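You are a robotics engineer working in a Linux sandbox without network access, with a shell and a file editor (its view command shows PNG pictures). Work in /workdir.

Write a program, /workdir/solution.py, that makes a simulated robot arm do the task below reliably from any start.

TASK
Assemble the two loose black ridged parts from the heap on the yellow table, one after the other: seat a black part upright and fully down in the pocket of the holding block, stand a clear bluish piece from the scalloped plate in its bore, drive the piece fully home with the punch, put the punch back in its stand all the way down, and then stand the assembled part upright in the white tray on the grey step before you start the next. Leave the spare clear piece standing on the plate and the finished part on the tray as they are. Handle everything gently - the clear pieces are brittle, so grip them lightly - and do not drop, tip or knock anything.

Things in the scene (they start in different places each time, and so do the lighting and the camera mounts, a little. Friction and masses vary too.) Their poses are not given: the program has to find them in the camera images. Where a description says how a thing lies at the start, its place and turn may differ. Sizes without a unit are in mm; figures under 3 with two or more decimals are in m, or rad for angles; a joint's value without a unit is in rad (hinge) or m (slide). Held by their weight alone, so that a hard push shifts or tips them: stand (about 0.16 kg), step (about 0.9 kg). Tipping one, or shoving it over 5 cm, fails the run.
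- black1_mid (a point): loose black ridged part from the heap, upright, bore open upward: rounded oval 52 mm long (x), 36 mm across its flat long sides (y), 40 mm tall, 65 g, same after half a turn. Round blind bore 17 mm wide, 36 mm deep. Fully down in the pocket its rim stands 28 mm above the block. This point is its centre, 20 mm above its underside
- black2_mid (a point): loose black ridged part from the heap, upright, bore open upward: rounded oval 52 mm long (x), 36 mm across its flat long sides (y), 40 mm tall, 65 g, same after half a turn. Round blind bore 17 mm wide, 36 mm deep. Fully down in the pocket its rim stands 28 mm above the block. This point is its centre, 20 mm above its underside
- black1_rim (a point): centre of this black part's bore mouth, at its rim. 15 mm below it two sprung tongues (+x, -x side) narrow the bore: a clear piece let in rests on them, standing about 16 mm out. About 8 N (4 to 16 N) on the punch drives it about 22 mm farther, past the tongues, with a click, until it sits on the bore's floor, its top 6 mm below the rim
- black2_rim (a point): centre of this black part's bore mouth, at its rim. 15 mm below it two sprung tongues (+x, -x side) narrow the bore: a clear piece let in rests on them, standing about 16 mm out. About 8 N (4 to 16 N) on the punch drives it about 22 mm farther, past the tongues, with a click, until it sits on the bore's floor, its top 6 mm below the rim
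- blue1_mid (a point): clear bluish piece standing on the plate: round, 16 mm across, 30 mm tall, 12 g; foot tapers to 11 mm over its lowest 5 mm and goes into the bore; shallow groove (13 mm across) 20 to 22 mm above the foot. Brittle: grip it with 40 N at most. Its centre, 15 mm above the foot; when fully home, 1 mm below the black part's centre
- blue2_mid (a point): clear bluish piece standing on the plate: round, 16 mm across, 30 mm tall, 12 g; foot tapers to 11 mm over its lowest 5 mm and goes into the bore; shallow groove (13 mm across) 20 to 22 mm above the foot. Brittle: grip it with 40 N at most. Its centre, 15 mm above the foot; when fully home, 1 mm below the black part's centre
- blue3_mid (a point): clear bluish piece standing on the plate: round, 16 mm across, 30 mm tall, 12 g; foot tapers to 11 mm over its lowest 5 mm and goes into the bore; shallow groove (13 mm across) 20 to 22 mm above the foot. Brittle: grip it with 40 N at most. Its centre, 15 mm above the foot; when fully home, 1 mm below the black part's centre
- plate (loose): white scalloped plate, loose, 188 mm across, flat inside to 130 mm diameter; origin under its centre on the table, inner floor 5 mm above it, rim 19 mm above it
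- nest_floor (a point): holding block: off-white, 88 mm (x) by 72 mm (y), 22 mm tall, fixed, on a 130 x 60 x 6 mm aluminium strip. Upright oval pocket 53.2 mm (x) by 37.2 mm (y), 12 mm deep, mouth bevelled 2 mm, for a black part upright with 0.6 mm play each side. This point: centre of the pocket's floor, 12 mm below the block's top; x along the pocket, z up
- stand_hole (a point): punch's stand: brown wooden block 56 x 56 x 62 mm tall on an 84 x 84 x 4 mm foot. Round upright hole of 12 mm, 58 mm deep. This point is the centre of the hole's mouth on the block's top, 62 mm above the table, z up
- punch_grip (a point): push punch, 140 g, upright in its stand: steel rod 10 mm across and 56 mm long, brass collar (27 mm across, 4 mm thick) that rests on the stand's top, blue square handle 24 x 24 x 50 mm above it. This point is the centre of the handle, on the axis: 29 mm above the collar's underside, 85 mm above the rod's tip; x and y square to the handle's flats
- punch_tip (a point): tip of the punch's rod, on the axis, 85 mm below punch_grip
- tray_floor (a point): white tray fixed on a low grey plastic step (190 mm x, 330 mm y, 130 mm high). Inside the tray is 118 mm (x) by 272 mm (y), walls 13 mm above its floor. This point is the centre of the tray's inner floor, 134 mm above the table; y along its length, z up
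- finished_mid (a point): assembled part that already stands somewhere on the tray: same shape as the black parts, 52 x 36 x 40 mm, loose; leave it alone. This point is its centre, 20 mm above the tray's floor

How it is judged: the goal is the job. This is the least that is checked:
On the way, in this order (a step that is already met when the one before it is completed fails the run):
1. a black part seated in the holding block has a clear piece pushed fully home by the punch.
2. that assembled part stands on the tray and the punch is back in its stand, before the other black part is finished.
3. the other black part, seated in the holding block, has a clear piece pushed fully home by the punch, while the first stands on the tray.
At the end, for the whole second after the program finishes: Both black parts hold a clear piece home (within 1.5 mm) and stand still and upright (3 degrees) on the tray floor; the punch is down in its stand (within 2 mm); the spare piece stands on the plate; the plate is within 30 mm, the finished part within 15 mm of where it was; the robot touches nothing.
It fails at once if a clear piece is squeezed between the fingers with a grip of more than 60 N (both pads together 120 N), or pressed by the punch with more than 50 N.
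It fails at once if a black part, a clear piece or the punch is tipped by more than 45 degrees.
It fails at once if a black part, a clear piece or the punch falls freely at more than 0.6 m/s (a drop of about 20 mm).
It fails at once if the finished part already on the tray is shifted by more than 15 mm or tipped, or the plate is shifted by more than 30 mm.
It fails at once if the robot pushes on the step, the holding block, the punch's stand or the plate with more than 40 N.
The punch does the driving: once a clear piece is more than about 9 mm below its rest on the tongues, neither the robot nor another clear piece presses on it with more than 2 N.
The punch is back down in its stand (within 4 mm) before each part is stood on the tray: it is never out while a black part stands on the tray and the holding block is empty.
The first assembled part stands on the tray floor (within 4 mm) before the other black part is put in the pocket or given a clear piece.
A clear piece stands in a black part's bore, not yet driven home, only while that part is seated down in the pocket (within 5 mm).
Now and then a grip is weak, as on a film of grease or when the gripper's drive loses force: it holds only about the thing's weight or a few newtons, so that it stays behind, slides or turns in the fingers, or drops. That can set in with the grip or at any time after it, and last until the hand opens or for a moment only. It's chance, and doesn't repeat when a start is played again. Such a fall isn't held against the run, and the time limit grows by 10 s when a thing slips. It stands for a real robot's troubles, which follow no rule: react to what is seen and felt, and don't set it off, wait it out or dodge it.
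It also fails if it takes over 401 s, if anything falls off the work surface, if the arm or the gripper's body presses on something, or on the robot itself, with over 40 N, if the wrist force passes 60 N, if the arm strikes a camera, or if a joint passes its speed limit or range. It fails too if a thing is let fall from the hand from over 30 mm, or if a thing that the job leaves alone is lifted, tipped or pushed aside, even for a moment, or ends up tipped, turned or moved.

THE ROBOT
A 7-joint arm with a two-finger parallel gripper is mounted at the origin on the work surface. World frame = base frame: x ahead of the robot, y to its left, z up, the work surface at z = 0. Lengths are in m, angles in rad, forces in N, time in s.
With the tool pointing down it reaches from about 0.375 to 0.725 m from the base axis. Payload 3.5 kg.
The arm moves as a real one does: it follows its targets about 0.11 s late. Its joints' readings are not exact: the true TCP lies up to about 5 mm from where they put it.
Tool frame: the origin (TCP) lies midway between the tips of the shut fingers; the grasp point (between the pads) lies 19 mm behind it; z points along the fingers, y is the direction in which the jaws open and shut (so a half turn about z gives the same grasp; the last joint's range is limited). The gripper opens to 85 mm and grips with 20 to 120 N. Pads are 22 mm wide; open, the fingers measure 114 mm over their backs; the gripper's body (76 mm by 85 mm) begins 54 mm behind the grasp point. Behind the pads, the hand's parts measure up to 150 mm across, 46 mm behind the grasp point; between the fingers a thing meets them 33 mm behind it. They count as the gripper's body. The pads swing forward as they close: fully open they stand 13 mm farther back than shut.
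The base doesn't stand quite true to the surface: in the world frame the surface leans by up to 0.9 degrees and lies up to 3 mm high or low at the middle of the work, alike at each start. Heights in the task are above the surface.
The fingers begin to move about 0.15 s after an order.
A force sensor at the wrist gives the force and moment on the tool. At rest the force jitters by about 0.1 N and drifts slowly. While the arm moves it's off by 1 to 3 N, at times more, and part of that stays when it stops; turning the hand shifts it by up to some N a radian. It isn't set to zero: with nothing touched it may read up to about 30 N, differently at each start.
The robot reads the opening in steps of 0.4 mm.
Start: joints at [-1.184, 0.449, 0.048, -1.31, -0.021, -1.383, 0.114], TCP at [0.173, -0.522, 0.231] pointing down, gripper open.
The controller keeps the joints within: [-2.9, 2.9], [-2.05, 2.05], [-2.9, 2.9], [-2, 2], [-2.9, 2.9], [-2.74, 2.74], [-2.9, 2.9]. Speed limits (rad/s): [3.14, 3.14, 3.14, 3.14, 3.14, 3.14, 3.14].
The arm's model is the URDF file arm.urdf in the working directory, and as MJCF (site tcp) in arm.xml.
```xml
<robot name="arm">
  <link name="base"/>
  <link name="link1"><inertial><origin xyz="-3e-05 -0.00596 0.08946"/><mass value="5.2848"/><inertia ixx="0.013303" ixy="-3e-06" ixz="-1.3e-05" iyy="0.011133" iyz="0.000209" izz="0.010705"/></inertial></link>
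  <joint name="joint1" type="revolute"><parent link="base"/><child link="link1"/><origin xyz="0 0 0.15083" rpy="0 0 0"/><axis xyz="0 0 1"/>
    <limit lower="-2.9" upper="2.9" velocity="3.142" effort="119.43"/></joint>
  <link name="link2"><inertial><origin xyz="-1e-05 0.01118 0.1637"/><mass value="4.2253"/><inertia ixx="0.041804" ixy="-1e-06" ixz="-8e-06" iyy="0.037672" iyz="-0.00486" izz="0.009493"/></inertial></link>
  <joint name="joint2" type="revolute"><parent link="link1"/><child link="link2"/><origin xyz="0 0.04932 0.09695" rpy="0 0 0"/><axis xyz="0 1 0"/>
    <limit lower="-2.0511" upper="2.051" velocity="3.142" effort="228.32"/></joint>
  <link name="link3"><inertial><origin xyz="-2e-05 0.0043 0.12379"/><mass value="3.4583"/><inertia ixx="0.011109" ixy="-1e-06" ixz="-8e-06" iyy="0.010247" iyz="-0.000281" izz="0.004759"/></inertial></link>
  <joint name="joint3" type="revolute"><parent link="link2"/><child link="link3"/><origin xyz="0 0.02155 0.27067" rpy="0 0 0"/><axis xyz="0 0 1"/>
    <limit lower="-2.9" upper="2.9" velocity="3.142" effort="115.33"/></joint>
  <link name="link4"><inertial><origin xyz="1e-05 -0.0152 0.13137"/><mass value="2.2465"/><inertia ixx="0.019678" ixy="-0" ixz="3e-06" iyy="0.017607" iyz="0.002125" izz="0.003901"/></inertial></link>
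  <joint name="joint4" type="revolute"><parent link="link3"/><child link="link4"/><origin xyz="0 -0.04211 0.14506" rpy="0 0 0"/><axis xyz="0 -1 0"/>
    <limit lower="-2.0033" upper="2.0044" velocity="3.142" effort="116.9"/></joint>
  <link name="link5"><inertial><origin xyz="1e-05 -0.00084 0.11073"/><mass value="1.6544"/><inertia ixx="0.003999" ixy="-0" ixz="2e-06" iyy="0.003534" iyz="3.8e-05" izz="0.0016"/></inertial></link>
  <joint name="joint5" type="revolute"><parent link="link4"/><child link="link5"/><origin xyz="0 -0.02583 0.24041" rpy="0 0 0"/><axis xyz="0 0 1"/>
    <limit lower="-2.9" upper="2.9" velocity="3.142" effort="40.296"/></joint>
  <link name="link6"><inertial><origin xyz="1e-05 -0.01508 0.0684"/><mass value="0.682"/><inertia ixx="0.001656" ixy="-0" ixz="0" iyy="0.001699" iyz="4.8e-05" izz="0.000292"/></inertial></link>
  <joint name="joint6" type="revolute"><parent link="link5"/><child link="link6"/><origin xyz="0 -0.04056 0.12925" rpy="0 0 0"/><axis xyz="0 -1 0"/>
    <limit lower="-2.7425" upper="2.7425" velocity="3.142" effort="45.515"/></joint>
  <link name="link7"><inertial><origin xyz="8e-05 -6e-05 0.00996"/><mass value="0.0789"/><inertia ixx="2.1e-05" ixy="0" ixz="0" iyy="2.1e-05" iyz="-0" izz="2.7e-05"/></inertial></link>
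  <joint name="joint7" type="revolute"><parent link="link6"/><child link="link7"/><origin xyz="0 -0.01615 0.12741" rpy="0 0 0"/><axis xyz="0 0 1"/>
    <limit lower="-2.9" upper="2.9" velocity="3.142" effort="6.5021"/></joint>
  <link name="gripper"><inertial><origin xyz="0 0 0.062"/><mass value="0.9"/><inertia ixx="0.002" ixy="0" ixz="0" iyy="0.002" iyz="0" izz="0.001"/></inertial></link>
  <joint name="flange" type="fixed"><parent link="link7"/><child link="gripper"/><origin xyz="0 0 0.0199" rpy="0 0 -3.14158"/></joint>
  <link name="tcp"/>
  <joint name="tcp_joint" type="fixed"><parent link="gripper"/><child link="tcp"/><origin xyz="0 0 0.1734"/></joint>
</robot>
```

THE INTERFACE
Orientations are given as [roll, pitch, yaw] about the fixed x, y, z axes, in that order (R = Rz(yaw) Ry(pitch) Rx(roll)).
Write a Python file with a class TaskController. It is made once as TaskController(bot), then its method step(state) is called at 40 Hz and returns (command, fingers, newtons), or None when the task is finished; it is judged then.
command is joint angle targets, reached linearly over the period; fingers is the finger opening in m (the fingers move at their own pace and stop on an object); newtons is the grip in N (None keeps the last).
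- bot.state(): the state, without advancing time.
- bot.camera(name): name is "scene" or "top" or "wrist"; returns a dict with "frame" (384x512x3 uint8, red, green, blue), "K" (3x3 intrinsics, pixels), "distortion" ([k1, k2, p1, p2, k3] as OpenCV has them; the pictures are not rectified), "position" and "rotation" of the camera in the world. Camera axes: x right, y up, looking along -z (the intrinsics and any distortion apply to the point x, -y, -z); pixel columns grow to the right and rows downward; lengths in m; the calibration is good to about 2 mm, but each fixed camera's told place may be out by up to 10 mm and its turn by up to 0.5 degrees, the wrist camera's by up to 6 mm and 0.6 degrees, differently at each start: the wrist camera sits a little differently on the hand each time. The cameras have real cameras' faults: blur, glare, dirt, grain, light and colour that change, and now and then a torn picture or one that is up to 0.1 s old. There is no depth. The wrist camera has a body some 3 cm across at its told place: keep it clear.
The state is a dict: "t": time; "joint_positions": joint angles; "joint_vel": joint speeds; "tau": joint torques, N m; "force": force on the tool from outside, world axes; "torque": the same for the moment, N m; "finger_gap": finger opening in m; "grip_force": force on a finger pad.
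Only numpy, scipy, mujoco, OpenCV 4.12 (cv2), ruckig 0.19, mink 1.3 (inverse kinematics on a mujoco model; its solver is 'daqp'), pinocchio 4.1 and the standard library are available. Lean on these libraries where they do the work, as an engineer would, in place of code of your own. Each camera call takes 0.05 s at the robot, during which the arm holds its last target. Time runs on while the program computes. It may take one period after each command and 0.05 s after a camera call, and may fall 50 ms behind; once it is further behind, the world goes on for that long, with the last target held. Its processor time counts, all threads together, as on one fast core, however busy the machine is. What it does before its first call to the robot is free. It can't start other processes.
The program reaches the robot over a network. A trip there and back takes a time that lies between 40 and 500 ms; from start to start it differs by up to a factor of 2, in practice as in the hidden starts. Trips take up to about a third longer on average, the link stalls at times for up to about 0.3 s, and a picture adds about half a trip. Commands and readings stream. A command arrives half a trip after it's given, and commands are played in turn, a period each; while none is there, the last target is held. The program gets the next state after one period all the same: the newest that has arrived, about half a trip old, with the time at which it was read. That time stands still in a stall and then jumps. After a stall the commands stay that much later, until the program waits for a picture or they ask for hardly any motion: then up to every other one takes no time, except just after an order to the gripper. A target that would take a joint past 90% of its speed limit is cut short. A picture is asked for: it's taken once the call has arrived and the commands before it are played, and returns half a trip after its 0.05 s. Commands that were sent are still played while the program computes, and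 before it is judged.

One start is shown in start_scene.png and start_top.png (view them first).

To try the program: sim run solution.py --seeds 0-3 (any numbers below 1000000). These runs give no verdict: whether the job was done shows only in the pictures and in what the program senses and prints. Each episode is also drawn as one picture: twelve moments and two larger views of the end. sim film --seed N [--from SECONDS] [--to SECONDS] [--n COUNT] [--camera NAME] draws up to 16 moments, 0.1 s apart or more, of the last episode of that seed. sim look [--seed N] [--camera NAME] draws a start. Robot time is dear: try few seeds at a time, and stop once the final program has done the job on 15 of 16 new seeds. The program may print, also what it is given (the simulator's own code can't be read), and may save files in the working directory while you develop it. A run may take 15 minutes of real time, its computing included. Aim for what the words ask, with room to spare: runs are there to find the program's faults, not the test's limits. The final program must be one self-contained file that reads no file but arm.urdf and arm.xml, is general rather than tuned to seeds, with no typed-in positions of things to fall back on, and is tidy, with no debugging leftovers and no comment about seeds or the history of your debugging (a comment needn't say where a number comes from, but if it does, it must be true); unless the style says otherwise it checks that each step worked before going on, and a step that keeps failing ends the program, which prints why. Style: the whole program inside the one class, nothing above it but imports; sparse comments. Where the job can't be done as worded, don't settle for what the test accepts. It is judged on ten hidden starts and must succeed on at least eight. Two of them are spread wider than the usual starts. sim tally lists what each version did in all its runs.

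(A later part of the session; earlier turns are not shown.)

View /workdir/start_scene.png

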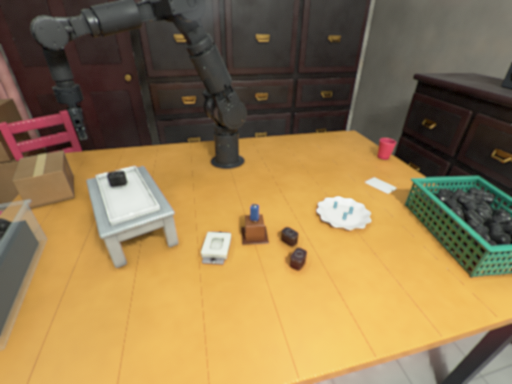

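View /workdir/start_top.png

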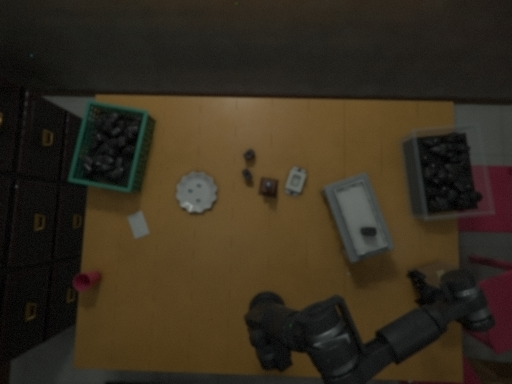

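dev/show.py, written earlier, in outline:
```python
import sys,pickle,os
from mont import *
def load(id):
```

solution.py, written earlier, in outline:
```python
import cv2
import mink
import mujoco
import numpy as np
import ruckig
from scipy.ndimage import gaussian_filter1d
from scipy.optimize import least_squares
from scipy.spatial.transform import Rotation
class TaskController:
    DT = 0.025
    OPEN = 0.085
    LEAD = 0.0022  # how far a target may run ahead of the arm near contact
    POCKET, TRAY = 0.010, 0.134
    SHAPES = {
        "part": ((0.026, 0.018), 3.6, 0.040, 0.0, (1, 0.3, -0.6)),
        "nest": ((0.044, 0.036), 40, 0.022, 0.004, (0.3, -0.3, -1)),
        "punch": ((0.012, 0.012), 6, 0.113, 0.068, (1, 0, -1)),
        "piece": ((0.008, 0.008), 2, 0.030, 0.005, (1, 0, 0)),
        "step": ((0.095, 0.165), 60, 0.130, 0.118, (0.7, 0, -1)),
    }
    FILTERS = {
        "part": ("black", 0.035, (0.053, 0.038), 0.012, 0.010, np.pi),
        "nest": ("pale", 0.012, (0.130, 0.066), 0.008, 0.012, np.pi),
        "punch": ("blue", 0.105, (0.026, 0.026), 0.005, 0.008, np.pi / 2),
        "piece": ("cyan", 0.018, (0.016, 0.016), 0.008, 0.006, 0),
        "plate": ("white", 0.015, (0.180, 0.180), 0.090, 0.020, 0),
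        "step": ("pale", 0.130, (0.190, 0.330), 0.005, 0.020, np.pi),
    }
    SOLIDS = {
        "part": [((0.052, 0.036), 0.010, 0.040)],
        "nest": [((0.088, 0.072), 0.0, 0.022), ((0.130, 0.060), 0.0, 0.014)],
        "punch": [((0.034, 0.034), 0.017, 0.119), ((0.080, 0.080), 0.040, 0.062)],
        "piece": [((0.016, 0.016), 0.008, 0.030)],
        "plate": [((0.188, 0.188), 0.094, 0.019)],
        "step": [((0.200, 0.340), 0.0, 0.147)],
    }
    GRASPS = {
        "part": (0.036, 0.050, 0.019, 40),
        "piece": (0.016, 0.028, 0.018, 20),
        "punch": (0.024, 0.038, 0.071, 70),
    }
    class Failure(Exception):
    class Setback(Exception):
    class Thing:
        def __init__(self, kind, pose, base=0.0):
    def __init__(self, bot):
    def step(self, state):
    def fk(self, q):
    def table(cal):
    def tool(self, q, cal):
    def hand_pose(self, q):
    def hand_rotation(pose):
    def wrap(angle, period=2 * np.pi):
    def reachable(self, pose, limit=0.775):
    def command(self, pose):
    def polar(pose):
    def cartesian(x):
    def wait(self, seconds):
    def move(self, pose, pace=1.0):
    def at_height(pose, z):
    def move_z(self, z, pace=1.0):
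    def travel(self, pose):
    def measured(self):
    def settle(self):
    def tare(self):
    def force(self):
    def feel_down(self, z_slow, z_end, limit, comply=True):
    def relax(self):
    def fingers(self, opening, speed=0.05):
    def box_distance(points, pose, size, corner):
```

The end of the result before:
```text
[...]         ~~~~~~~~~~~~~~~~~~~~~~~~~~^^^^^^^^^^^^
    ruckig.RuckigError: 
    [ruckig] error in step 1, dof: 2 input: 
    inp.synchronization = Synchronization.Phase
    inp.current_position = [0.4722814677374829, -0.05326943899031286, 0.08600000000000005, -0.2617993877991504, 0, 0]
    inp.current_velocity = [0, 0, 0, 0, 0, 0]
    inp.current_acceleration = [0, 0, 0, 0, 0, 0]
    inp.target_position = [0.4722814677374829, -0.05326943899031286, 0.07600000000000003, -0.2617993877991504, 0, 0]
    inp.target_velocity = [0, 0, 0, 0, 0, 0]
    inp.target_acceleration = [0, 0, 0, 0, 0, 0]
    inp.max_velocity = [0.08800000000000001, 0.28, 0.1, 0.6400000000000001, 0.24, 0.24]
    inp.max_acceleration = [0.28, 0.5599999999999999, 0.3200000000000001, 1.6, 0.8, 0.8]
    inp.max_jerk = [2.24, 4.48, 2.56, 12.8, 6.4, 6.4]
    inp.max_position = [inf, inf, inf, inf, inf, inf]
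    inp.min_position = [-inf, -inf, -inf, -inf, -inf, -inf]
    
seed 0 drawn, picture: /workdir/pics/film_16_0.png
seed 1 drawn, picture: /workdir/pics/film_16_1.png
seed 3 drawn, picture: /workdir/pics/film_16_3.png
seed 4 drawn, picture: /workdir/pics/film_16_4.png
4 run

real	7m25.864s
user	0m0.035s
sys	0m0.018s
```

```bash
cd /workdir; for i in 43373 12462 39376 98028; do echo == $i; grep -v "^3[0-9]\.[0-9] find\|clearance.* 1$" data/r_$i.txt; done
```

```text
== 43373
9.4 spot step [ 0.49 -0.4   1.99] 0.953
9.4 spot plate [0.44 0.39 0.  ] 0.798
9.4 spot nest [ 0.53 -0.11  2.62] 0.7158
9.4 spot punch [0.55 0.08 0.31] 0.3481
9.4 spot part [0.44 0.1  1.99] 0.687
9.4 spot part [0.68 0.1  3.04] 0.4732
32.4 cal 24 0.0662 [ 2.57 -4.19  0.33  4.03  8.43  0.5   0.    3.44  0.29 -3.74  2.66 -1.56 -0.43  0.52  9.79 -5.2 ]
35.9 step 0.8906 [ 0.26  0.65 -0.48]
35.9 finished [ 0.46 -0.42  1.26] 0.6872
35.9 tray 0.03708
38.8 clearance part 0.02818
44.1 gripped part 0.03504 39.9 [ 0.28  0.38 11.99]
45.4 slide part 0.25 0.9325 39.9
49.2 slide part 0.5 0.6504 39.88
55.2 insert part (0, 0) True -0.9654 [0. 0.] [-0.19  0.24  3.5 ]
58.6 find part 0.5608 0.7885 0.7981 [ 0.28 -0.01  0.76]
62.9 find piece 0.9092 1 1 [-0.05 -0.02 -0.  ]
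62.9 clearance piece 0.03227
68.4 gripped piece 0.01423 19.46 [0.15 0.03 2.11]
69.7 slide piece 1.735e-14 0.9899 19.49
81.6 insert piece (0, 0) False -0.5106 [0. 0.] [-0.08 -0.08  0.27]
84.8 blueness 0.3234
86.9 find punch 0.4284 1 1 [-2.11  0.11  0.13]
86.9 clearance punch 0.2532
92.1 gripped punch 0.02336 68.8 [0.02 0.16 6.32]
93.6 slide punch 0.5 0.9961 68.49
97.6 slide punch -0.5 0.6396 68.53
107.2 slide punch 0 0.7163 71.49
107.2 press True -0.2715 71
108.5 slide punch 0.25 0.7153 68.81
111.7 slide punch -0.25 0.9776 68.57
115.5 insert punch (0, 0) False 2.437 [0. 0.] [0.15 0.04 0.46]
119.7 stand True [-0.02  0.05  0.22] [-0.17  0.3   3.4 ]
124.4 find part 0.5624 0.7885 0.7885 [ 0.01 -0.05  0.32]
124.4 blueness 0.006624
124.4 clearance part 0.06651
129.0 gripped part 0.03504 40.13 [0.25 0.73 9.98]
130.2 slide part 1.735e-14 0.9807 39.8
134.7 slide part -1 0.5646 39.81
137.6 insert part (0, 0) True 0.8418 [0. 0.] [-0.27 -0.57  3.9 ]
141.0 find part 0.6622 0.8558 0.8558 [ -0.16  -0.02 179.64]
143.5 find part 0.6607 0.875 0.875 [-0.14  0.01 -0.04]
143.5 clearance part 0.07206
148.9 gripped part 0.03504 39.97 [-0.2   0.17  6.08]
150.2 slide part 2.5 0.9363 42.8
154.2 SETBACK the grip on the part did not hold
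155.8 find part 0.6353 0.8365 0.8365 [ 0.06 -0.09  0.49]
155.8 clearance part 0.07256
160.6 gripped part 0.03504 39.96 [0.15 0.21 6.  ]
161.8 slide part 0.5 0.9644 39.89
164.8 slide part -0.75 0.8516 39.94
169.9 insert part (0, 0) True 0.7813 [0. 0.] [-0.45 -0.08  3.09]
173.2 find part 0.5635 0.7308 0.7404 [0.65 0.03 0.3 ]
177.2 find piece 0.9071 1 1 [-0.01  0.06 -0.  ]
177.2 clearance piece 0.0391
182.7 gripped piece 0.01423 19.46 [-0.24 -0.06  1.84]
183.9 slide piece 0.25 0.8599 19.49
195.5 insert piece (0, 0) False -0.7673 [0. 0.] [-0.05 -0.19  0.28]
198.7 blueness 0.332
200.8 find punch 0.3887 1 1 [0.25 0.   0.42]
200.8 clearance punch 0.2531
205.8 gripped punch 0.02336 68.59 [-0.45  0.05  6.22]
207.1 slide punch 0.25 0.9917 68.5
211.1 slide punch -0.25 0.6729 68.54
220.8 slide punch 0 0.7124 71.51
220.8 press True -0.2746 71
222.4 slide punch 0.25 0.7245 68.79
225.4 slide punch 0 0.9801 68.55
229.4 insert punch (0, 0) False 2.423 [0. 0.] [0.03 0.   0.11]
233.5 stand True [-0.01  0.05  0.23] [0.15 0.02 3.63]
238.2 find part 0.5334 0.7788 0.7692 [-0.02 -0.05  0.54]
238.2 blueness 0.003387
238.2 clearance part 0.06621
243.0 gripped part 0.03504 40.17 [-0.12 -0.35  9.75]
244.2 slide part 0.5 0.987 39.82
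249.2 slide part -0.25 0.7951 39.83
252.8 insert part (0, 0) True -0.1766 [0. 0.] [-0.15 -0.44  2.76]
256.0 find part 0.4946 0.7981 0.7981 [-0.1  -0.2  -0.58]
== 12462
9.4 spot step [ 0.58 -0.38  1.88] 0.8377
9.4 spot plate [0.37 0.36 0.  ] 0.8297
9.4 spot nest [ 0.57 -0.    0.42] 0.7423
9.4 spot punch [ 0.71 -0.1   0.21] 0.2427
9.4 spot part [0.58 0.24 2.83] 0.576
9.4 spot part [0.4  0.21 2.51] 0.5514
32.1 cal 25 0.05985 [ 2.4   2.46  1.32  2.35  3.22 -1.9   0.01  0.38  0.44 -4.85  3.5  -0.33 -0.34  1.09  5.04 -1.66]
35.7 step 0.6719 [3.19 0.46 0.82]
35.7 finished [ 0.65 -0.36  1.05] 0.5913
35.7 tray 0.05202
38.5 clearance part 0.1297
44.3 gripped part 0.0354 39.73 [-0.92  0.35  7.03]
45.5 slide part 0.25 0.9527 39.84
48.5 slide part 38.5 0.2465 40.02
49.4 slide part 39 0.2251 40.02
56.6 insert part (0, 0) True -1.375 [0. 0.] [-0.52  0.02  3.08]
60.0 find part 0.7853 0.7115 0.7019 [ 0.68  0.02 -0.13]
62.8 find piece 0.8462 1 1 [ 0.04 -0.32  0.  ]
62.8 clearance piece 0.02078
67.9 gripped piece 0.0146 19.46 [-0.29  0.11  2.59]
69.2 slide piece 1.735e-14 0.9874 19.49
79.4 insert piece (0, 0) False -0.5104 [0. 0.] [ 0.12  0.02 -0.13]
82.5 blueness 0.4312
84.5 find punch 0.5331 1 1 [-1.76 -0.4   0.15]
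84.5 clearance punch 0.04488
89.3 gripped punch 0.02336 69.13 [-0.29  0.08  4.33]
90.5 slide punch 0.75 0.9908 68.61
94.5 slide punch -1.5 0.9212 68.59
103.8 slide punch 0.25 0.9145 71.42
103.8 press True 0.4305 70.5
105.1 slide punch 0.75 0.9175 69.05
108.3 slide punch -0.25 0.9795 69.04
112.1 insert punch (0, 0) False 2.476 [0. 0.] [ 0.29 -0.03  0.33]
116.3 stand True [ 0.01 -0.03  0.25] [-0.14  0.23  3.23]
121.2 find part 0.786 0.7308 0.7308 [ 0.03 -0.23 -0.54]
121.2 blueness -0.004023
121.2 clearance part 0.08032
125.5 gripped part 0.03504 40.65 [0.19 0.22 8.45]
126.8 slide part 1.735e-14 0.9112 39.94
131.7 slide part 0.5 0.6551 39.94
136.2 insert part (0, 0) True -2.113 [0. 0.] [ 0.16 -0.13  2.81]
139.5 find part 0.6932 0.8558 0.8558 [ 0.1  -0.05  0.61]
142.7 find part 0.8146 0.8846 0.8846 [ 0.16 -0.06  0.25]
142.7 clearance part 0.03212
147.5 gripped part 0.0354 40.01 [-0.87  0.19 12.68]
148.7 slide part 0.25 0.9591 39.84
151.9 slide part -1 0.4464 39.91
152.8 slide part -0.75 0.4723 39.91
158.6 insert part (0, 0) True 0.04896 [0. 0.] [-0.17 -0.22  5.08]
162.1 find part 0.7872 0.7308 0.7308 [ 0.   -0.32 -0.59]
164.8 find piece 0.8395 1 1 [ 0.17 -0.18 -0.  ]
164.8 clearance piece 0.02778
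169.8 gripped piece 0.0146 19.45 [-0.27  0.01  3.12]
171.2 slide piece 1.735e-14 0.9922 19.49
181.3 insert piece (0, 0) False -0.5042 [0. 0.] [-0.06 -0.01  0.05]
184.6 blueness 0.4859
186.6 find punch 0.5273 0.9844 1 [ 0.28 -0.65  0.37]
186.6 clearance punch 0.04405
191.3 gripped punch 0.02372 19.75 [0.03 0.61 1.34]
193.0 SETBACK the grip on the punch did not hold
194.6 find punch 0.5284 1 1 [-0.18 -0.51  0.56]
194.6 clearance punch 0.04339
199.2 gripped punch 0.02336 69.04 [0.02 0.58 4.59]
200.4 slide punch 1 0.9881 68.63
204.5 slide punch -2.25 0.9051 68.6
213.8 slide punch 0.75 0.8874 70.89
213.8 press True 0.4468 70.5
215.1 slide punch 0.75 0.9008 68.63
218.3 slide punch -0.5 0.9733 68.61
222.2 insert punch (0, 0) False 2.396 [0. 0.] [-0.39  0.12  0.18]
226.3 stand True [ 0.02 -0.04  0.24] [-0.74  0.14  3.31]
231.2 find part 0.7832 0.75 0.75 [ 0.01 -0.12 -0.16]
231.2 blueness 0.02142
231.2 clearance part 0.08148
235.5 gripped part 0.03504 40.43 [0.14 0.68 8.61]
236.7 slide part 0.5 0.8695 39.94
242.3 slide part 34.75 0.3537 39.94
243.2 slide part 34.75 0.3219 39.93
248.9 insert part (0, 0) True -2.556 [0. 0.] [0.08 0.49 2.55]
252.1 find part 0.657 0.8558 0.8558 [0.27 0.05 0.86]
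== 39376
9.7 spot step [ 0.63 -0.28  1.99] 0.8732
9.7 spot plate [0.39 0.37 0.  ] 0.8332
9.7 spot nest [ 0.48 -0.06  0.1 ] 0.7749
9.7 spot punch [ 0.7  -0.02  1.36] 0.4825
9.7 spot part [0.45 0.23 2.51] 0.6595
9.7 spot part [0.62 0.24 0.94] 0.646
33.4 cal 24 0.05966 [-1.13 -2.06  1.05  5.14  5.5  -3.46  0.    2.48  1.8  -4.09  2.88 -1.45 -0.84  1.79  6.21 -2.12]
36.9 step 0.7812 [-2.48  2.32 -2.62]
36.9 finished [ 0.66 -0.28  1.68] 0.7005
36.9 tray 0.03572
40.0 find part 0.8277 0.8462 0.8462 [-0.22 -0.02 -0.34]
40.0 clearance part 0.03249
45.4 gripped part 0.03504 39.89 [-0.88  0.42 10.79]
46.8 slide part 0.25 0.9453 39.87
50.4 slide part -0.5 0.8898 39.91
56.9 insert part (0, 0) True -0.7024 [0. 0.] [-0.06 -0.02  3.08]
60.4 find part 0.7447 0.8462 0.8462 [-0.07 -0.08 -0.07]
63.6 find piece 0.9033 1 1 [-0.12 -0.19  0.  ]
63.6 clearance piece 0.0174
69.7 gripped piece 0.01423 19.46 [ 0.23 -0.16  2.24]
71.2 slide piece 1.735e-14 0.9799 19.49
82.8 insert piece (0, 0) False -0.5196 [0. 0.] [-0.07 -0.15  0.05]
86.3 blueness 0.4846
88.7 find punch 0.522 0.9688 0.9688 [-1.52 -0.36  0.23]
88.7 clearance punch 0.04568
93.9 gripped punch 0.02336 69.52 [ 0.26 -0.85  4.41]
95.2 slide punch 0.5 0.9962 68.88
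99.8 slide punch -0.75 0.9234 68.81
110.5 slide punch 0.25 0.9469 72.22
110.5 press True -0.4554 71
112.0 slide punch 0.25 0.9457 69.25
115.7 slide punch 0 0.9607 69.21
120.4 insert punch (0, 0) False 2.488 [0. 0.] [-0.22 -0.32  0.08]
125.0 stand True [ 0.   -0.03  0.24] [-0.25  0.34  3.33]
130.3 find part 0.7433 0.8077 0.7981 [0.02 0.03 0.16]
130.3 blueness -0.005231
130.3 clearance part 0.08023
135.1 gripped part 0.03504 40.65 [-0.16  1.42 11.28]
136.6 slide part 1.735e-14 0.9726 39.99
141.7 slide part 0.5 0.9274 40
145.9 insert part (0, 0) True -1.097 [0. 0.] [-0.21 -0.09  2.54]
149.4 find part 0.6262 0.8365 0.8365 [ 0.03 -0.24 -0.56]
152.4 find part 0.8275 0.7596 0.7596 [-0.01 -0.26 -0.03]
152.4 clearance part 0.1255
157.2 gripped part 0.03504 40.19 [-0.1   0.47  7.3 ]
158.6 slide part 0.25 0.9213 39.81
161.9 slide part 0.25 0.496 39.83
169.2 insert part (0, 0) True -1.586 [-0.04 -0.  ] [-2.14  0.05  3.42]
172.8 find part 0.7689 0.8269 0.8269 [ 0.3  -0.05 -0.5 ]
175.8 find piece 0.9067 1 1 [-0.16 -0.16 -0.  ]
175.8 clearance piece 0.03536
181.1 gripped piece 0.01423 19.46 [ 0.14 -0.01  2.51]
182.5 slide piece 1.735e-14 0.952 19.49
193.9 insert piece (0, 0) False -0.505 [0. 0.] [ 0.01 -0.22 -0.03]
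197.4 blueness 0.4878
199.8 find punch 0.5313 1 1 [-0.15 -0.01 -0.16]
199.8 clearance punch 0.04579
204.8 gripped punch 0.02336 69.11 [ 0.1  -0.58  4.96]
206.2 slide punch 1 0.9942 68.52
210.8 slide punch -1.25 0.9236 68.51
221.9 slide punch 0.25 0.949 71.64
221.9 press True -0.3919 71
223.5 slide punch 0.25 0.943 68.67
227.2 slide punch 0 0.9783 68.64
231.9 insert punch (0, 0) False 2.48 [0. 0.] [0.14 0.25 0.11]
236.3 stand True [0.   0.05 0.29] [-0.27  0.29  3.34]
241.7 find part 0.7442 0.7981 0.7981 [-0.03  0.03  0.08]
241.7 blueness -0.002008
241.7 clearance part 0.08016
246.4 gripped part 0.03504 40.7 [ 0.24  0.43 11.56]
247.8 slide part -0.25 0.9785 39.96
253.1 slide part -0.5 0.5324 40.02
256.9 insert part (0, 0) True -0.08205 [0. 0.] [-0.08 -0.03  2.91]
260.4 find part 0.5658 0.8942 0.8942 [  0.01   0.06 180.1 ]
== 98028
9.1 spot step [ 0.55 -0.38  1.99] 0.8657
9.1 spot plate [0.45 0.43 0.  ] 0.8595
9.1 spot nest [ 0.48 -0.03  2.72] 0.7543
9.1 spot punch [ 0.6  -0.14  1.26] 0.3014
9.1 spot part [0.45 0.09 0.  ] 0.6345
9.1 spot part [0.61 0.13 2.72] 0.5756
31.3 cal 28 0.06979 [-1.68 -1.11 -5.79  4.89  0.98  0.48  0.01  6.44 -0.95 -3.24  2.34 -0.81 -0.15 -0.58  8.69 -3.15]
35.0 step 0.7656 [ 0.35  0.59 -2.76]
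35.0 finished [ 0.6  -0.37  1.36] 0.6729
35.0 tray 0.04443
37.8 clearance part 0.02364
43.1 gripped part 0.03504 41.11 [-0.02  0.13 10.99]
44.3 slide part 1.735e-14 0.976 39.9
46.9 slide part 0.5 0.7344 39.92
52.6 insert part (0, 0) True -0.5639 [0. 0.] [-0.02  0.25  3.43]
55.8 find part 0.6786 0.7692 0.7788 [ 0.18 -0.04  0.41]
58.5 find piece 0.9085 1 1 [-0.06  0.   -0.  ]
58.5 clearance piece 0.02408
64.1 gripped piece 0.01423 19.47 [-0.23  0.05  1.96]
65.3 slide piece 1.735e-14 0.9966 19.49
75.6 insert piece (0, 0) False -0.5262 [0. 0.] [-0.2   0.44  0.71]
78.7 blueness 0.4585
80.7 find punch 0.484 1 1 [-1.7   0.75 -0.04]
80.7 clearance punch 0.03884
85.5 gripped punch 0.02336 69.14 [0.28 0.11 5.87]
86.6 slide punch 0.5 0.9956 68.46
90.6 slide punch -0.75 0.9732 68.57
99.0 slide punch 0 0.9771 71.41
99.0 press True 0.9118 70.75
100.3 slide punch 0.5 0.9768 68.63
103.3 slide punch -0.25 0.9211 68.59
106.9 insert punch (0, 0) False 2.454 [0. 0.] [-0.01 -0.07 -0.16]
110.9 stand True [0.04 0.07 0.23] [ 0.01 -0.1   3.08]
115.6 find part 0.7047 0.7788 0.7788 [-0.01 -0.04  0.24]
115.6 blueness -0.00896
115.6 clearance part 0.1065
120.0 gripped part 0.03614 1.743 [ 0.06 -0.34  0.02]
121.5 SETBACK the grip on the part did not hold
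123.1 find part 0.678 0.8462 0.8462 [ 0.2   0.11 -0.1 ]
123.1 blueness -0.01625
123.1 clearance part 0.1065
128.5 gripped part 0.03504 40.95 [-0.02  0.75 10.73]
129.7 slide part 1.735e-14 0.9835 39.94
135.0 slide part 0.25 0.8499 39.94
139.2 insert part (0, 0) True -1.438 [0. 0.] [0.1  0.11 3.91]
142.3 find part 0.6863 0.875 0.875 [ 0.04 -0.04  0.61]
146.0 find part 0.8077 0.8654 0.8654 [-0.15 -0.25  0.05]
146.0 clearance part 0.1238
150.6 gripped part 0.03504 40.46 [-0.07  0.22  7.61]
151.8 slide part 0.25 0.9776 39.88
154.7 slide part -0.25 0.9678 39.91
159.8 insert part (0, 0) True 0.496 [0. 0.] [-0.85  0.07  3.36]
163.0 find part 0.6822 0.8077 0.8077 [0.36 0.   0.1 ]
165.8 find piece 0.9184 1 1 [-0.15 -0.01 -0.  ]
165.8 clearance piece 0.02206
170.7 gripped piece 0.01423 19.46 [-0.12  0.2   1.95]
171.9 slide piece 1 0.9278 19.49
```

```bash
cd /workdir/dev; python -c "
from show import *
ims=[]
for id in (12462,39376,43373):
    L,P=load(id)
    for p in P:
        if p['held']=='part':
            im=p['frame'][180:384,176:336].astype(np.float32); im=(255*(im/255)**0.5).astype(np.uint8); im=cv2.resize(im,None,fx=1.25,fy=1.25); cv2.putText(im,'%.1f'%p['t'],(5,18),0,.6,(0,255,0),2); ims.append(im)
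mont(ims,10,'../m.png')
L,P=load(43373); plot(L,146,156)
"
```

View /workdir/m.png

View /workdir/p.png

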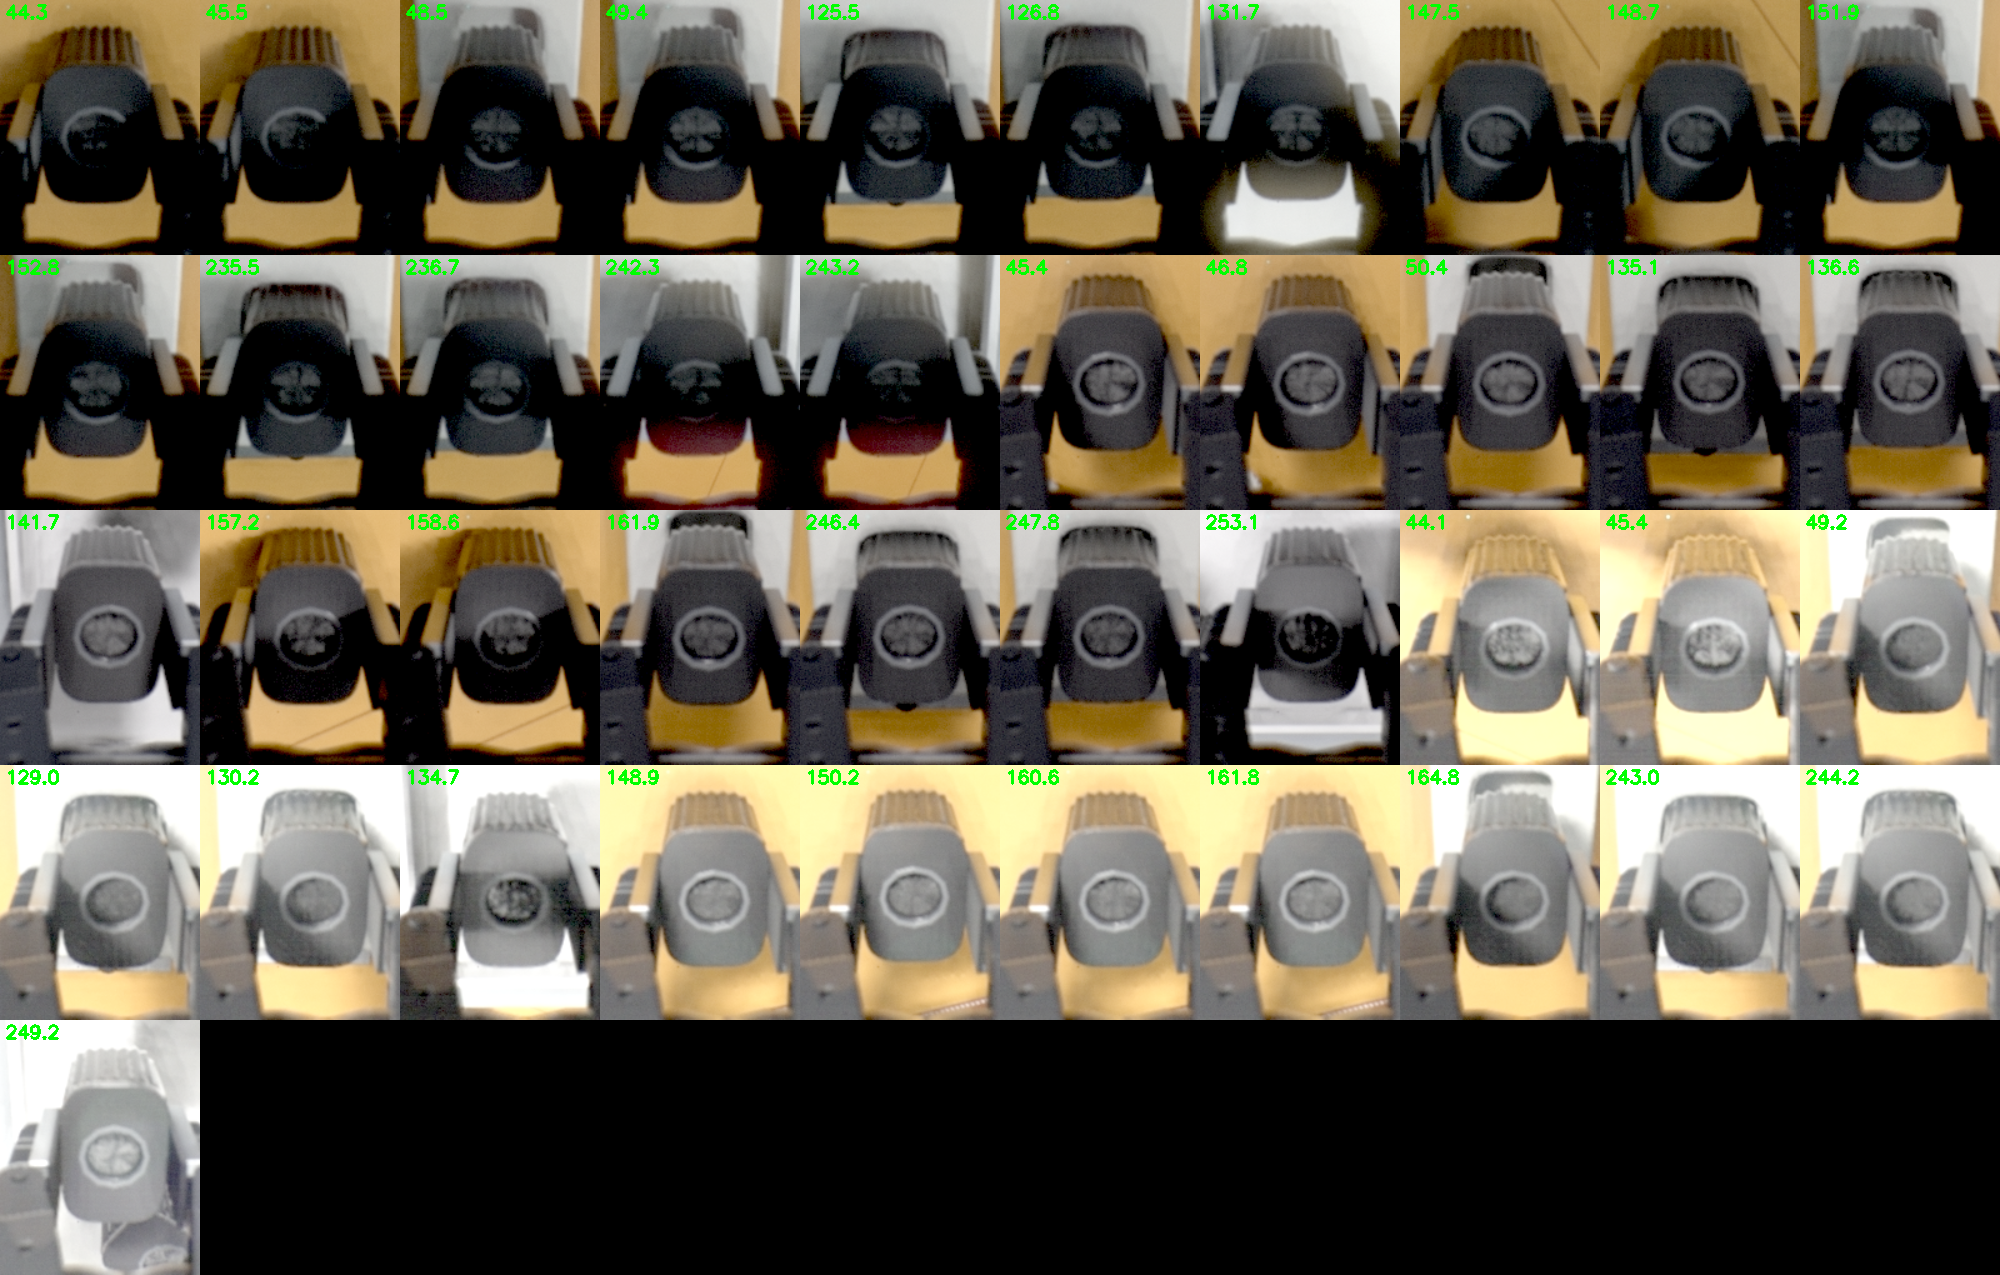

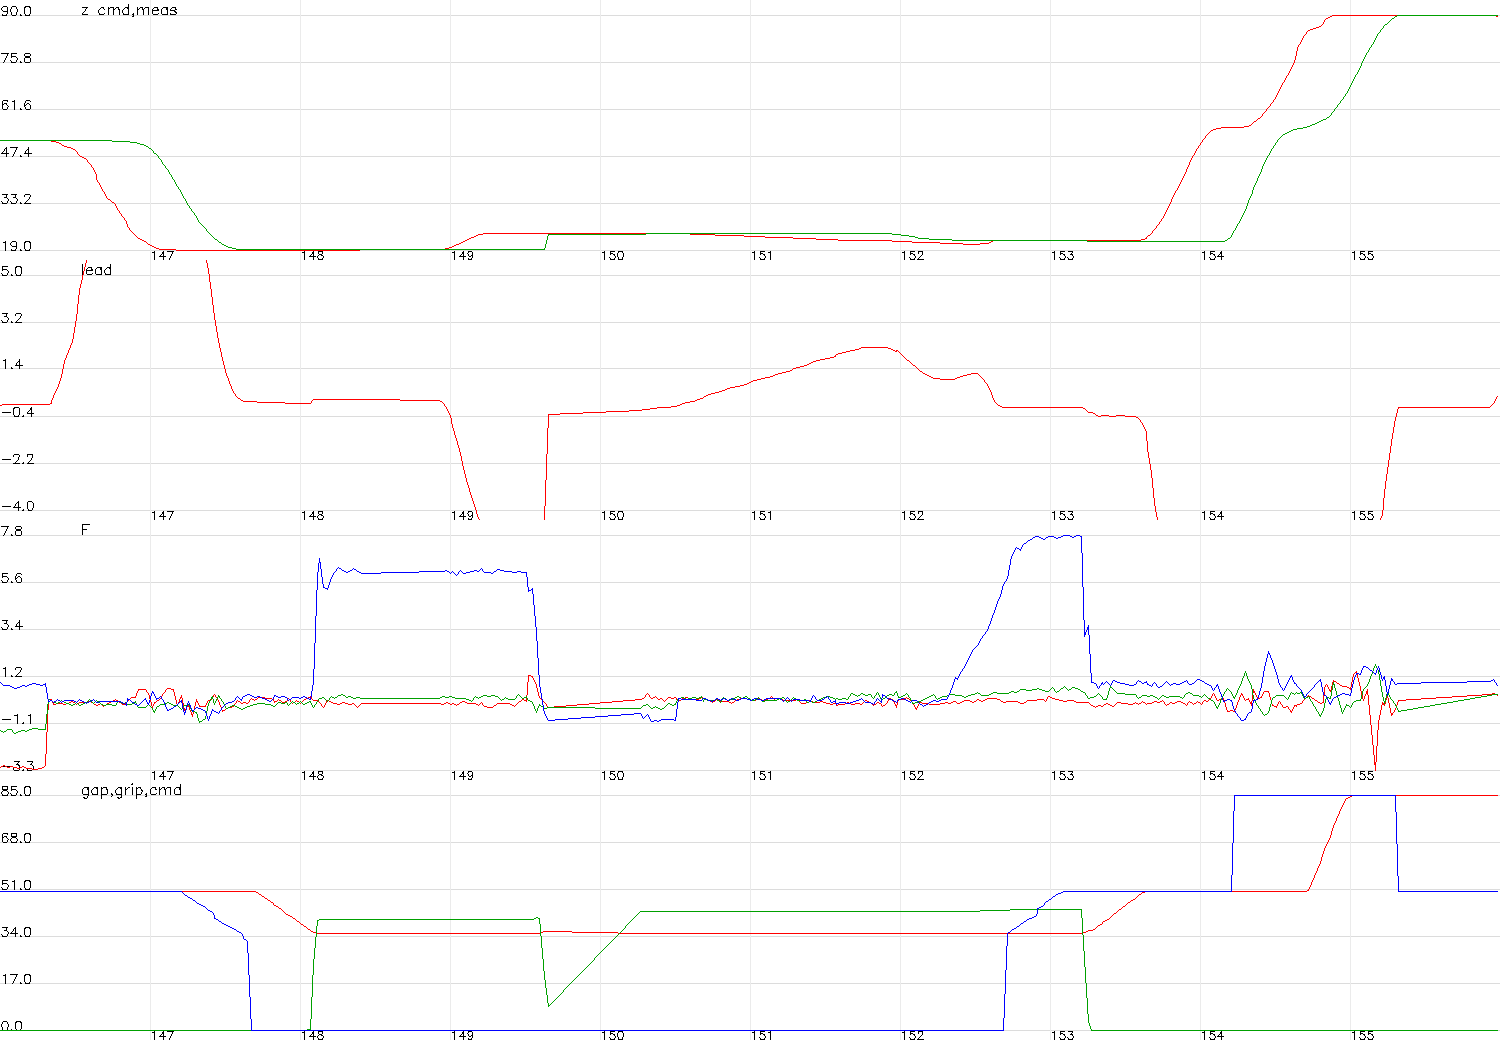

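```bash
cd /workdir/dev; cat > t_sag.py <<'E'
import sys; sys.path.insert(0,'..')
from show import *
from solution import TaskController as T
np.set_printoptions(precision=2,suppress=True,linewidth=170)
C=T.__new__(T)
import mujoco
C.model=mujoco.MjModel.from_xml_path('../arm.xml');C.data=mujoco.MjData(C.model)
def faces(p,kind,sags,mode):
    im=p['frame'].astype(np.float32)
    if mode>0 and kind=='part': im=im.mean(2)
    if mode>1: im=np.sqrt(im+4)
    im=cv2.GaussianBlur(im,(0,0),1.0); im-=cv2.GaussianBlur(im,(0,0),5)
    hx,hy={'part':(.031,.008),'punch':(.013,.009),'piece':(.012,.004)}[kind]
    g=T.grid((0,0),(hx+1e-5,hy+1e-5),0.0005).reshape(-1,2)
    t,R=C.tool(p['q'],p['cal']); xy=t[:2]+g@R[:2,:2].T
    top=t[2]-T.GRASPS[kind][2]+T.SHAPES[kind][2]
    u,v,_=T.project(p,np.tile(xy,(len(sags),1,1)),top-sags[:,None])
    f=cv2.remap(im,u,v,cv2.INTER_LINEAR); f=(f-f.mean(1,keepdims=True)).reshape(len(sags),-1)
    return f/np.linalg.norm(f,axis=1,keepdims=True)
for id in sys.argv[1:]:
  L,P=load(id); prev=None; S=np.arange(-.015,.022,.00025)
  for p in P:
    if p['held'] in('part','punch'):
        if not prev: ref=[faces(p,p['held'],np.zeros(1),m)[0] for m in range(3)]; t0=p['t']
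        elif p['t']>t0+2:
            o=[]
            for m in range(3):
                sc=faces(p,p['held'],S,m)@ref[m]; i=sc.argmax(); o.append('%5.2f %.2f %.2f'%(S[i]*1e3,sc[i],sc[abs(S-S[i])>.004].max()))
            print(round(p['t'],1),p['held'],' | '.join(o))
    prev=p['held']
E
python t_sag.py 12462 39376 43373 98028 3241 | sort -s -k2,2
```

```text
48.5 part -0.25 0.76 0.26 | -0.25 0.73 0.29 | -0.25 0.59 0.35
49.4 part  0.00 0.74 0.23 |  0.00 0.71 0.25 | -0.25 0.56 0.31
131.7 part  1.50 0.63 0.17 |  1.75 0.69 0.19 |  1.00 0.67 0.13
151.9 part -0.25 0.77 0.27 | -0.25 0.75 0.28 | -0.25 0.70 0.32
152.8 part  0.00 0.78 0.22 |  0.00 0.76 0.23 | -0.25 0.72 0.27
242.3 part  1.00 0.73 0.17 |  0.75 0.70 0.15 |  0.50 0.55 0.13
243.2 part  0.75 0.74 0.17 |  0.75 0.71 0.16 |  0.75 0.57 0.09
50.4 part -0.25 0.86 0.17 | -0.25 0.86 0.18 | -0.25 0.86 0.17
141.7 part  0.75 0.74 0.13 |  0.75 0.76 0.13 |  0.75 0.78 0.13
161.9 part -0.25 0.50 0.13 | -0.25 0.47 0.14 | -0.25 0.51 0.18
253.1 part -0.25 0.18 0.08 | -0.25 0.18 0.08 | -1.00 0.30 0.11
49.2 part  0.00 0.77 0.15 |  0.00 0.77 0.15 |  0.00 0.72 0.18
134.7 part  0.00 0.52 0.09 |  0.00 0.54 0.11 | -0.50 0.55 0.17
164.8 part -0.25 0.65 0.06 | -0.25 0.64 0.07 | -0.25 0.66 0.08
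249.2 part  0.25 0.49 0.09 |  0.25 0.51 0.10 |  0.25 0.49 0.10
46.9 part  0.50 0.74 0.14 |  0.50 0.73 0.15 |  0.50 0.74 0.14
135.0 part  0.25 0.63 0.09 |  0.25 0.64 0.09 |  0.25 0.60 0.09
154.7 part  0.00 0.89 0.08 |  0.00 0.89 0.09 | -0.25 0.91 0.09
51.0 part -0.25 0.73 0.07 | -0.25 0.73 0.07 | -0.25 0.75 0.07
138.9 part  1.00 0.64 0.04 |  1.00 0.66 0.05 |  1.00 0.62 0.03
159.5 part  0.00 0.93 0.08 |  0.00 0.92 0.09 |  0.00 0.91 0.09
247.7 part  0.75 0.60 0.16 |  0.75 0.62 0.11 |  0.75 0.63 0.10
94.5 punch -0.75 0.91 0.29 | -0.75 0.91 0.29 | -0.75 0.88 0.29
103.8 punch -0.50 0.91 0.28 | -0.50 0.91 0.28 | -0.50 0.86 0.29
105.1 punch  0.00 0.91 0.29 |  0.00 0.91 0.29 |  0.00 0.87 0.30
108.3 punch  0.00 0.98 0.32 |  0.00 0.98 0.32 |  0.00 0.97 0.32
204.5 punch -1.25 0.90 0.29 | -1.25 0.90 0.29 | -1.25 0.87 0.29
213.8 punch -0.50 0.89 0.28 | -0.50 0.89 0.28 | -0.75 0.84 0.28
215.1 punch  0.25 0.90 0.30 |  0.25 0.90 0.30 |  0.00 0.87 0.30
218.3 punch -0.25 0.97 0.31 | -0.25 0.97 0.31 | -0.25 0.96 0.31
99.8 punch -0.25 0.92 0.09 | -0.25 0.92 0.09 | -0.25 0.92 0.12
110.5 punch  0.00 0.95 0.09 |  0.00 0.95 0.09 |  0.00 0.95 0.12
112.0 punch  0.25 0.95 0.09 |  0.25 0.95 0.09 |  0.25 0.94 0.11
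115.7 punch  0.25 0.96 0.11 |  0.25 0.96 0.11 |  0.25 0.96 0.10
210.8 punch -0.25 0.92 0.10 | -0.25 0.92 0.10 | -0.25 0.92 0.12
221.9 punch  0.00 0.95 0.09 |  0.00 0.95 0.09 |  0.00 0.95 0.12
223.5 punch  0.25 0.94 0.11 |  0.25 0.94 0.11 |  0.25 0.94 0.13
227.2 punch  0.25 0.98 0.11 |  0.25 0.98 0.11 |  0.25 0.98 0.11
97.6 punch  0.00 0.65 0.16 |  0.00 0.65 0.16 |  0.00 0.68 0.13
107.2 punch  0.00 0.72 0.13 |  0.00 0.72 0.13 |  0.00 0.74 0.14
108.5 punch  0.25 0.72 0.13 |  0.25 0.72 0.13 |  0.50 0.74 0.13
111.7 punch  0.00 0.98 0.17 |  0.00 0.98 0.17 |  0.00 0.98 0.18
211.1 punch  0.00 0.68 0.15 |  0.00 0.68 0.15 |  0.00 0.71 0.16
220.8 punch  0.00 0.72 0.13 |  0.00 0.72 0.13 |  0.00 0.74 0.14
222.4 punch  0.25 0.73 0.15 |  0.25 0.73 0.15 |  0.25 0.75 0.16
225.4 punch  0.25 0.98 0.16 |  0.25 0.98 0.16 |  0.25 0.98 0.17
90.6 punch -0.25 0.97 0.10 | -0.25 0.97 0.10 | -0.25 0.96 0.05
99.0 punch -0.25 0.98 0.11 | -0.25 0.98 0.11 | -0.25 0.97 0.06
100.3 punch  0.25 0.98 0.10 |  0.25 0.98 0.10 |  0.25 0.97 0.06
103.3 punch  0.00 0.92 0.08 |  0.00 0.92 0.08 |  0.00 0.94 0.03
99.2 punch -0.25 0.70 0.14 | -0.25 0.70 0.14 | -0.50 0.72 0.14
113.2 punch  0.00 0.99 0.20 |  0.00 0.99 0.20 |  0.00 0.99 0.17
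207.8 punch -0.50 0.70 0.14 | -0.50 0.70 0.14 | -0.50 0.72 0.13
221.9 punch -0.25 0.98 0.20 | -0.25 0.98 0.20 | -0.25 0.98 0.16
```

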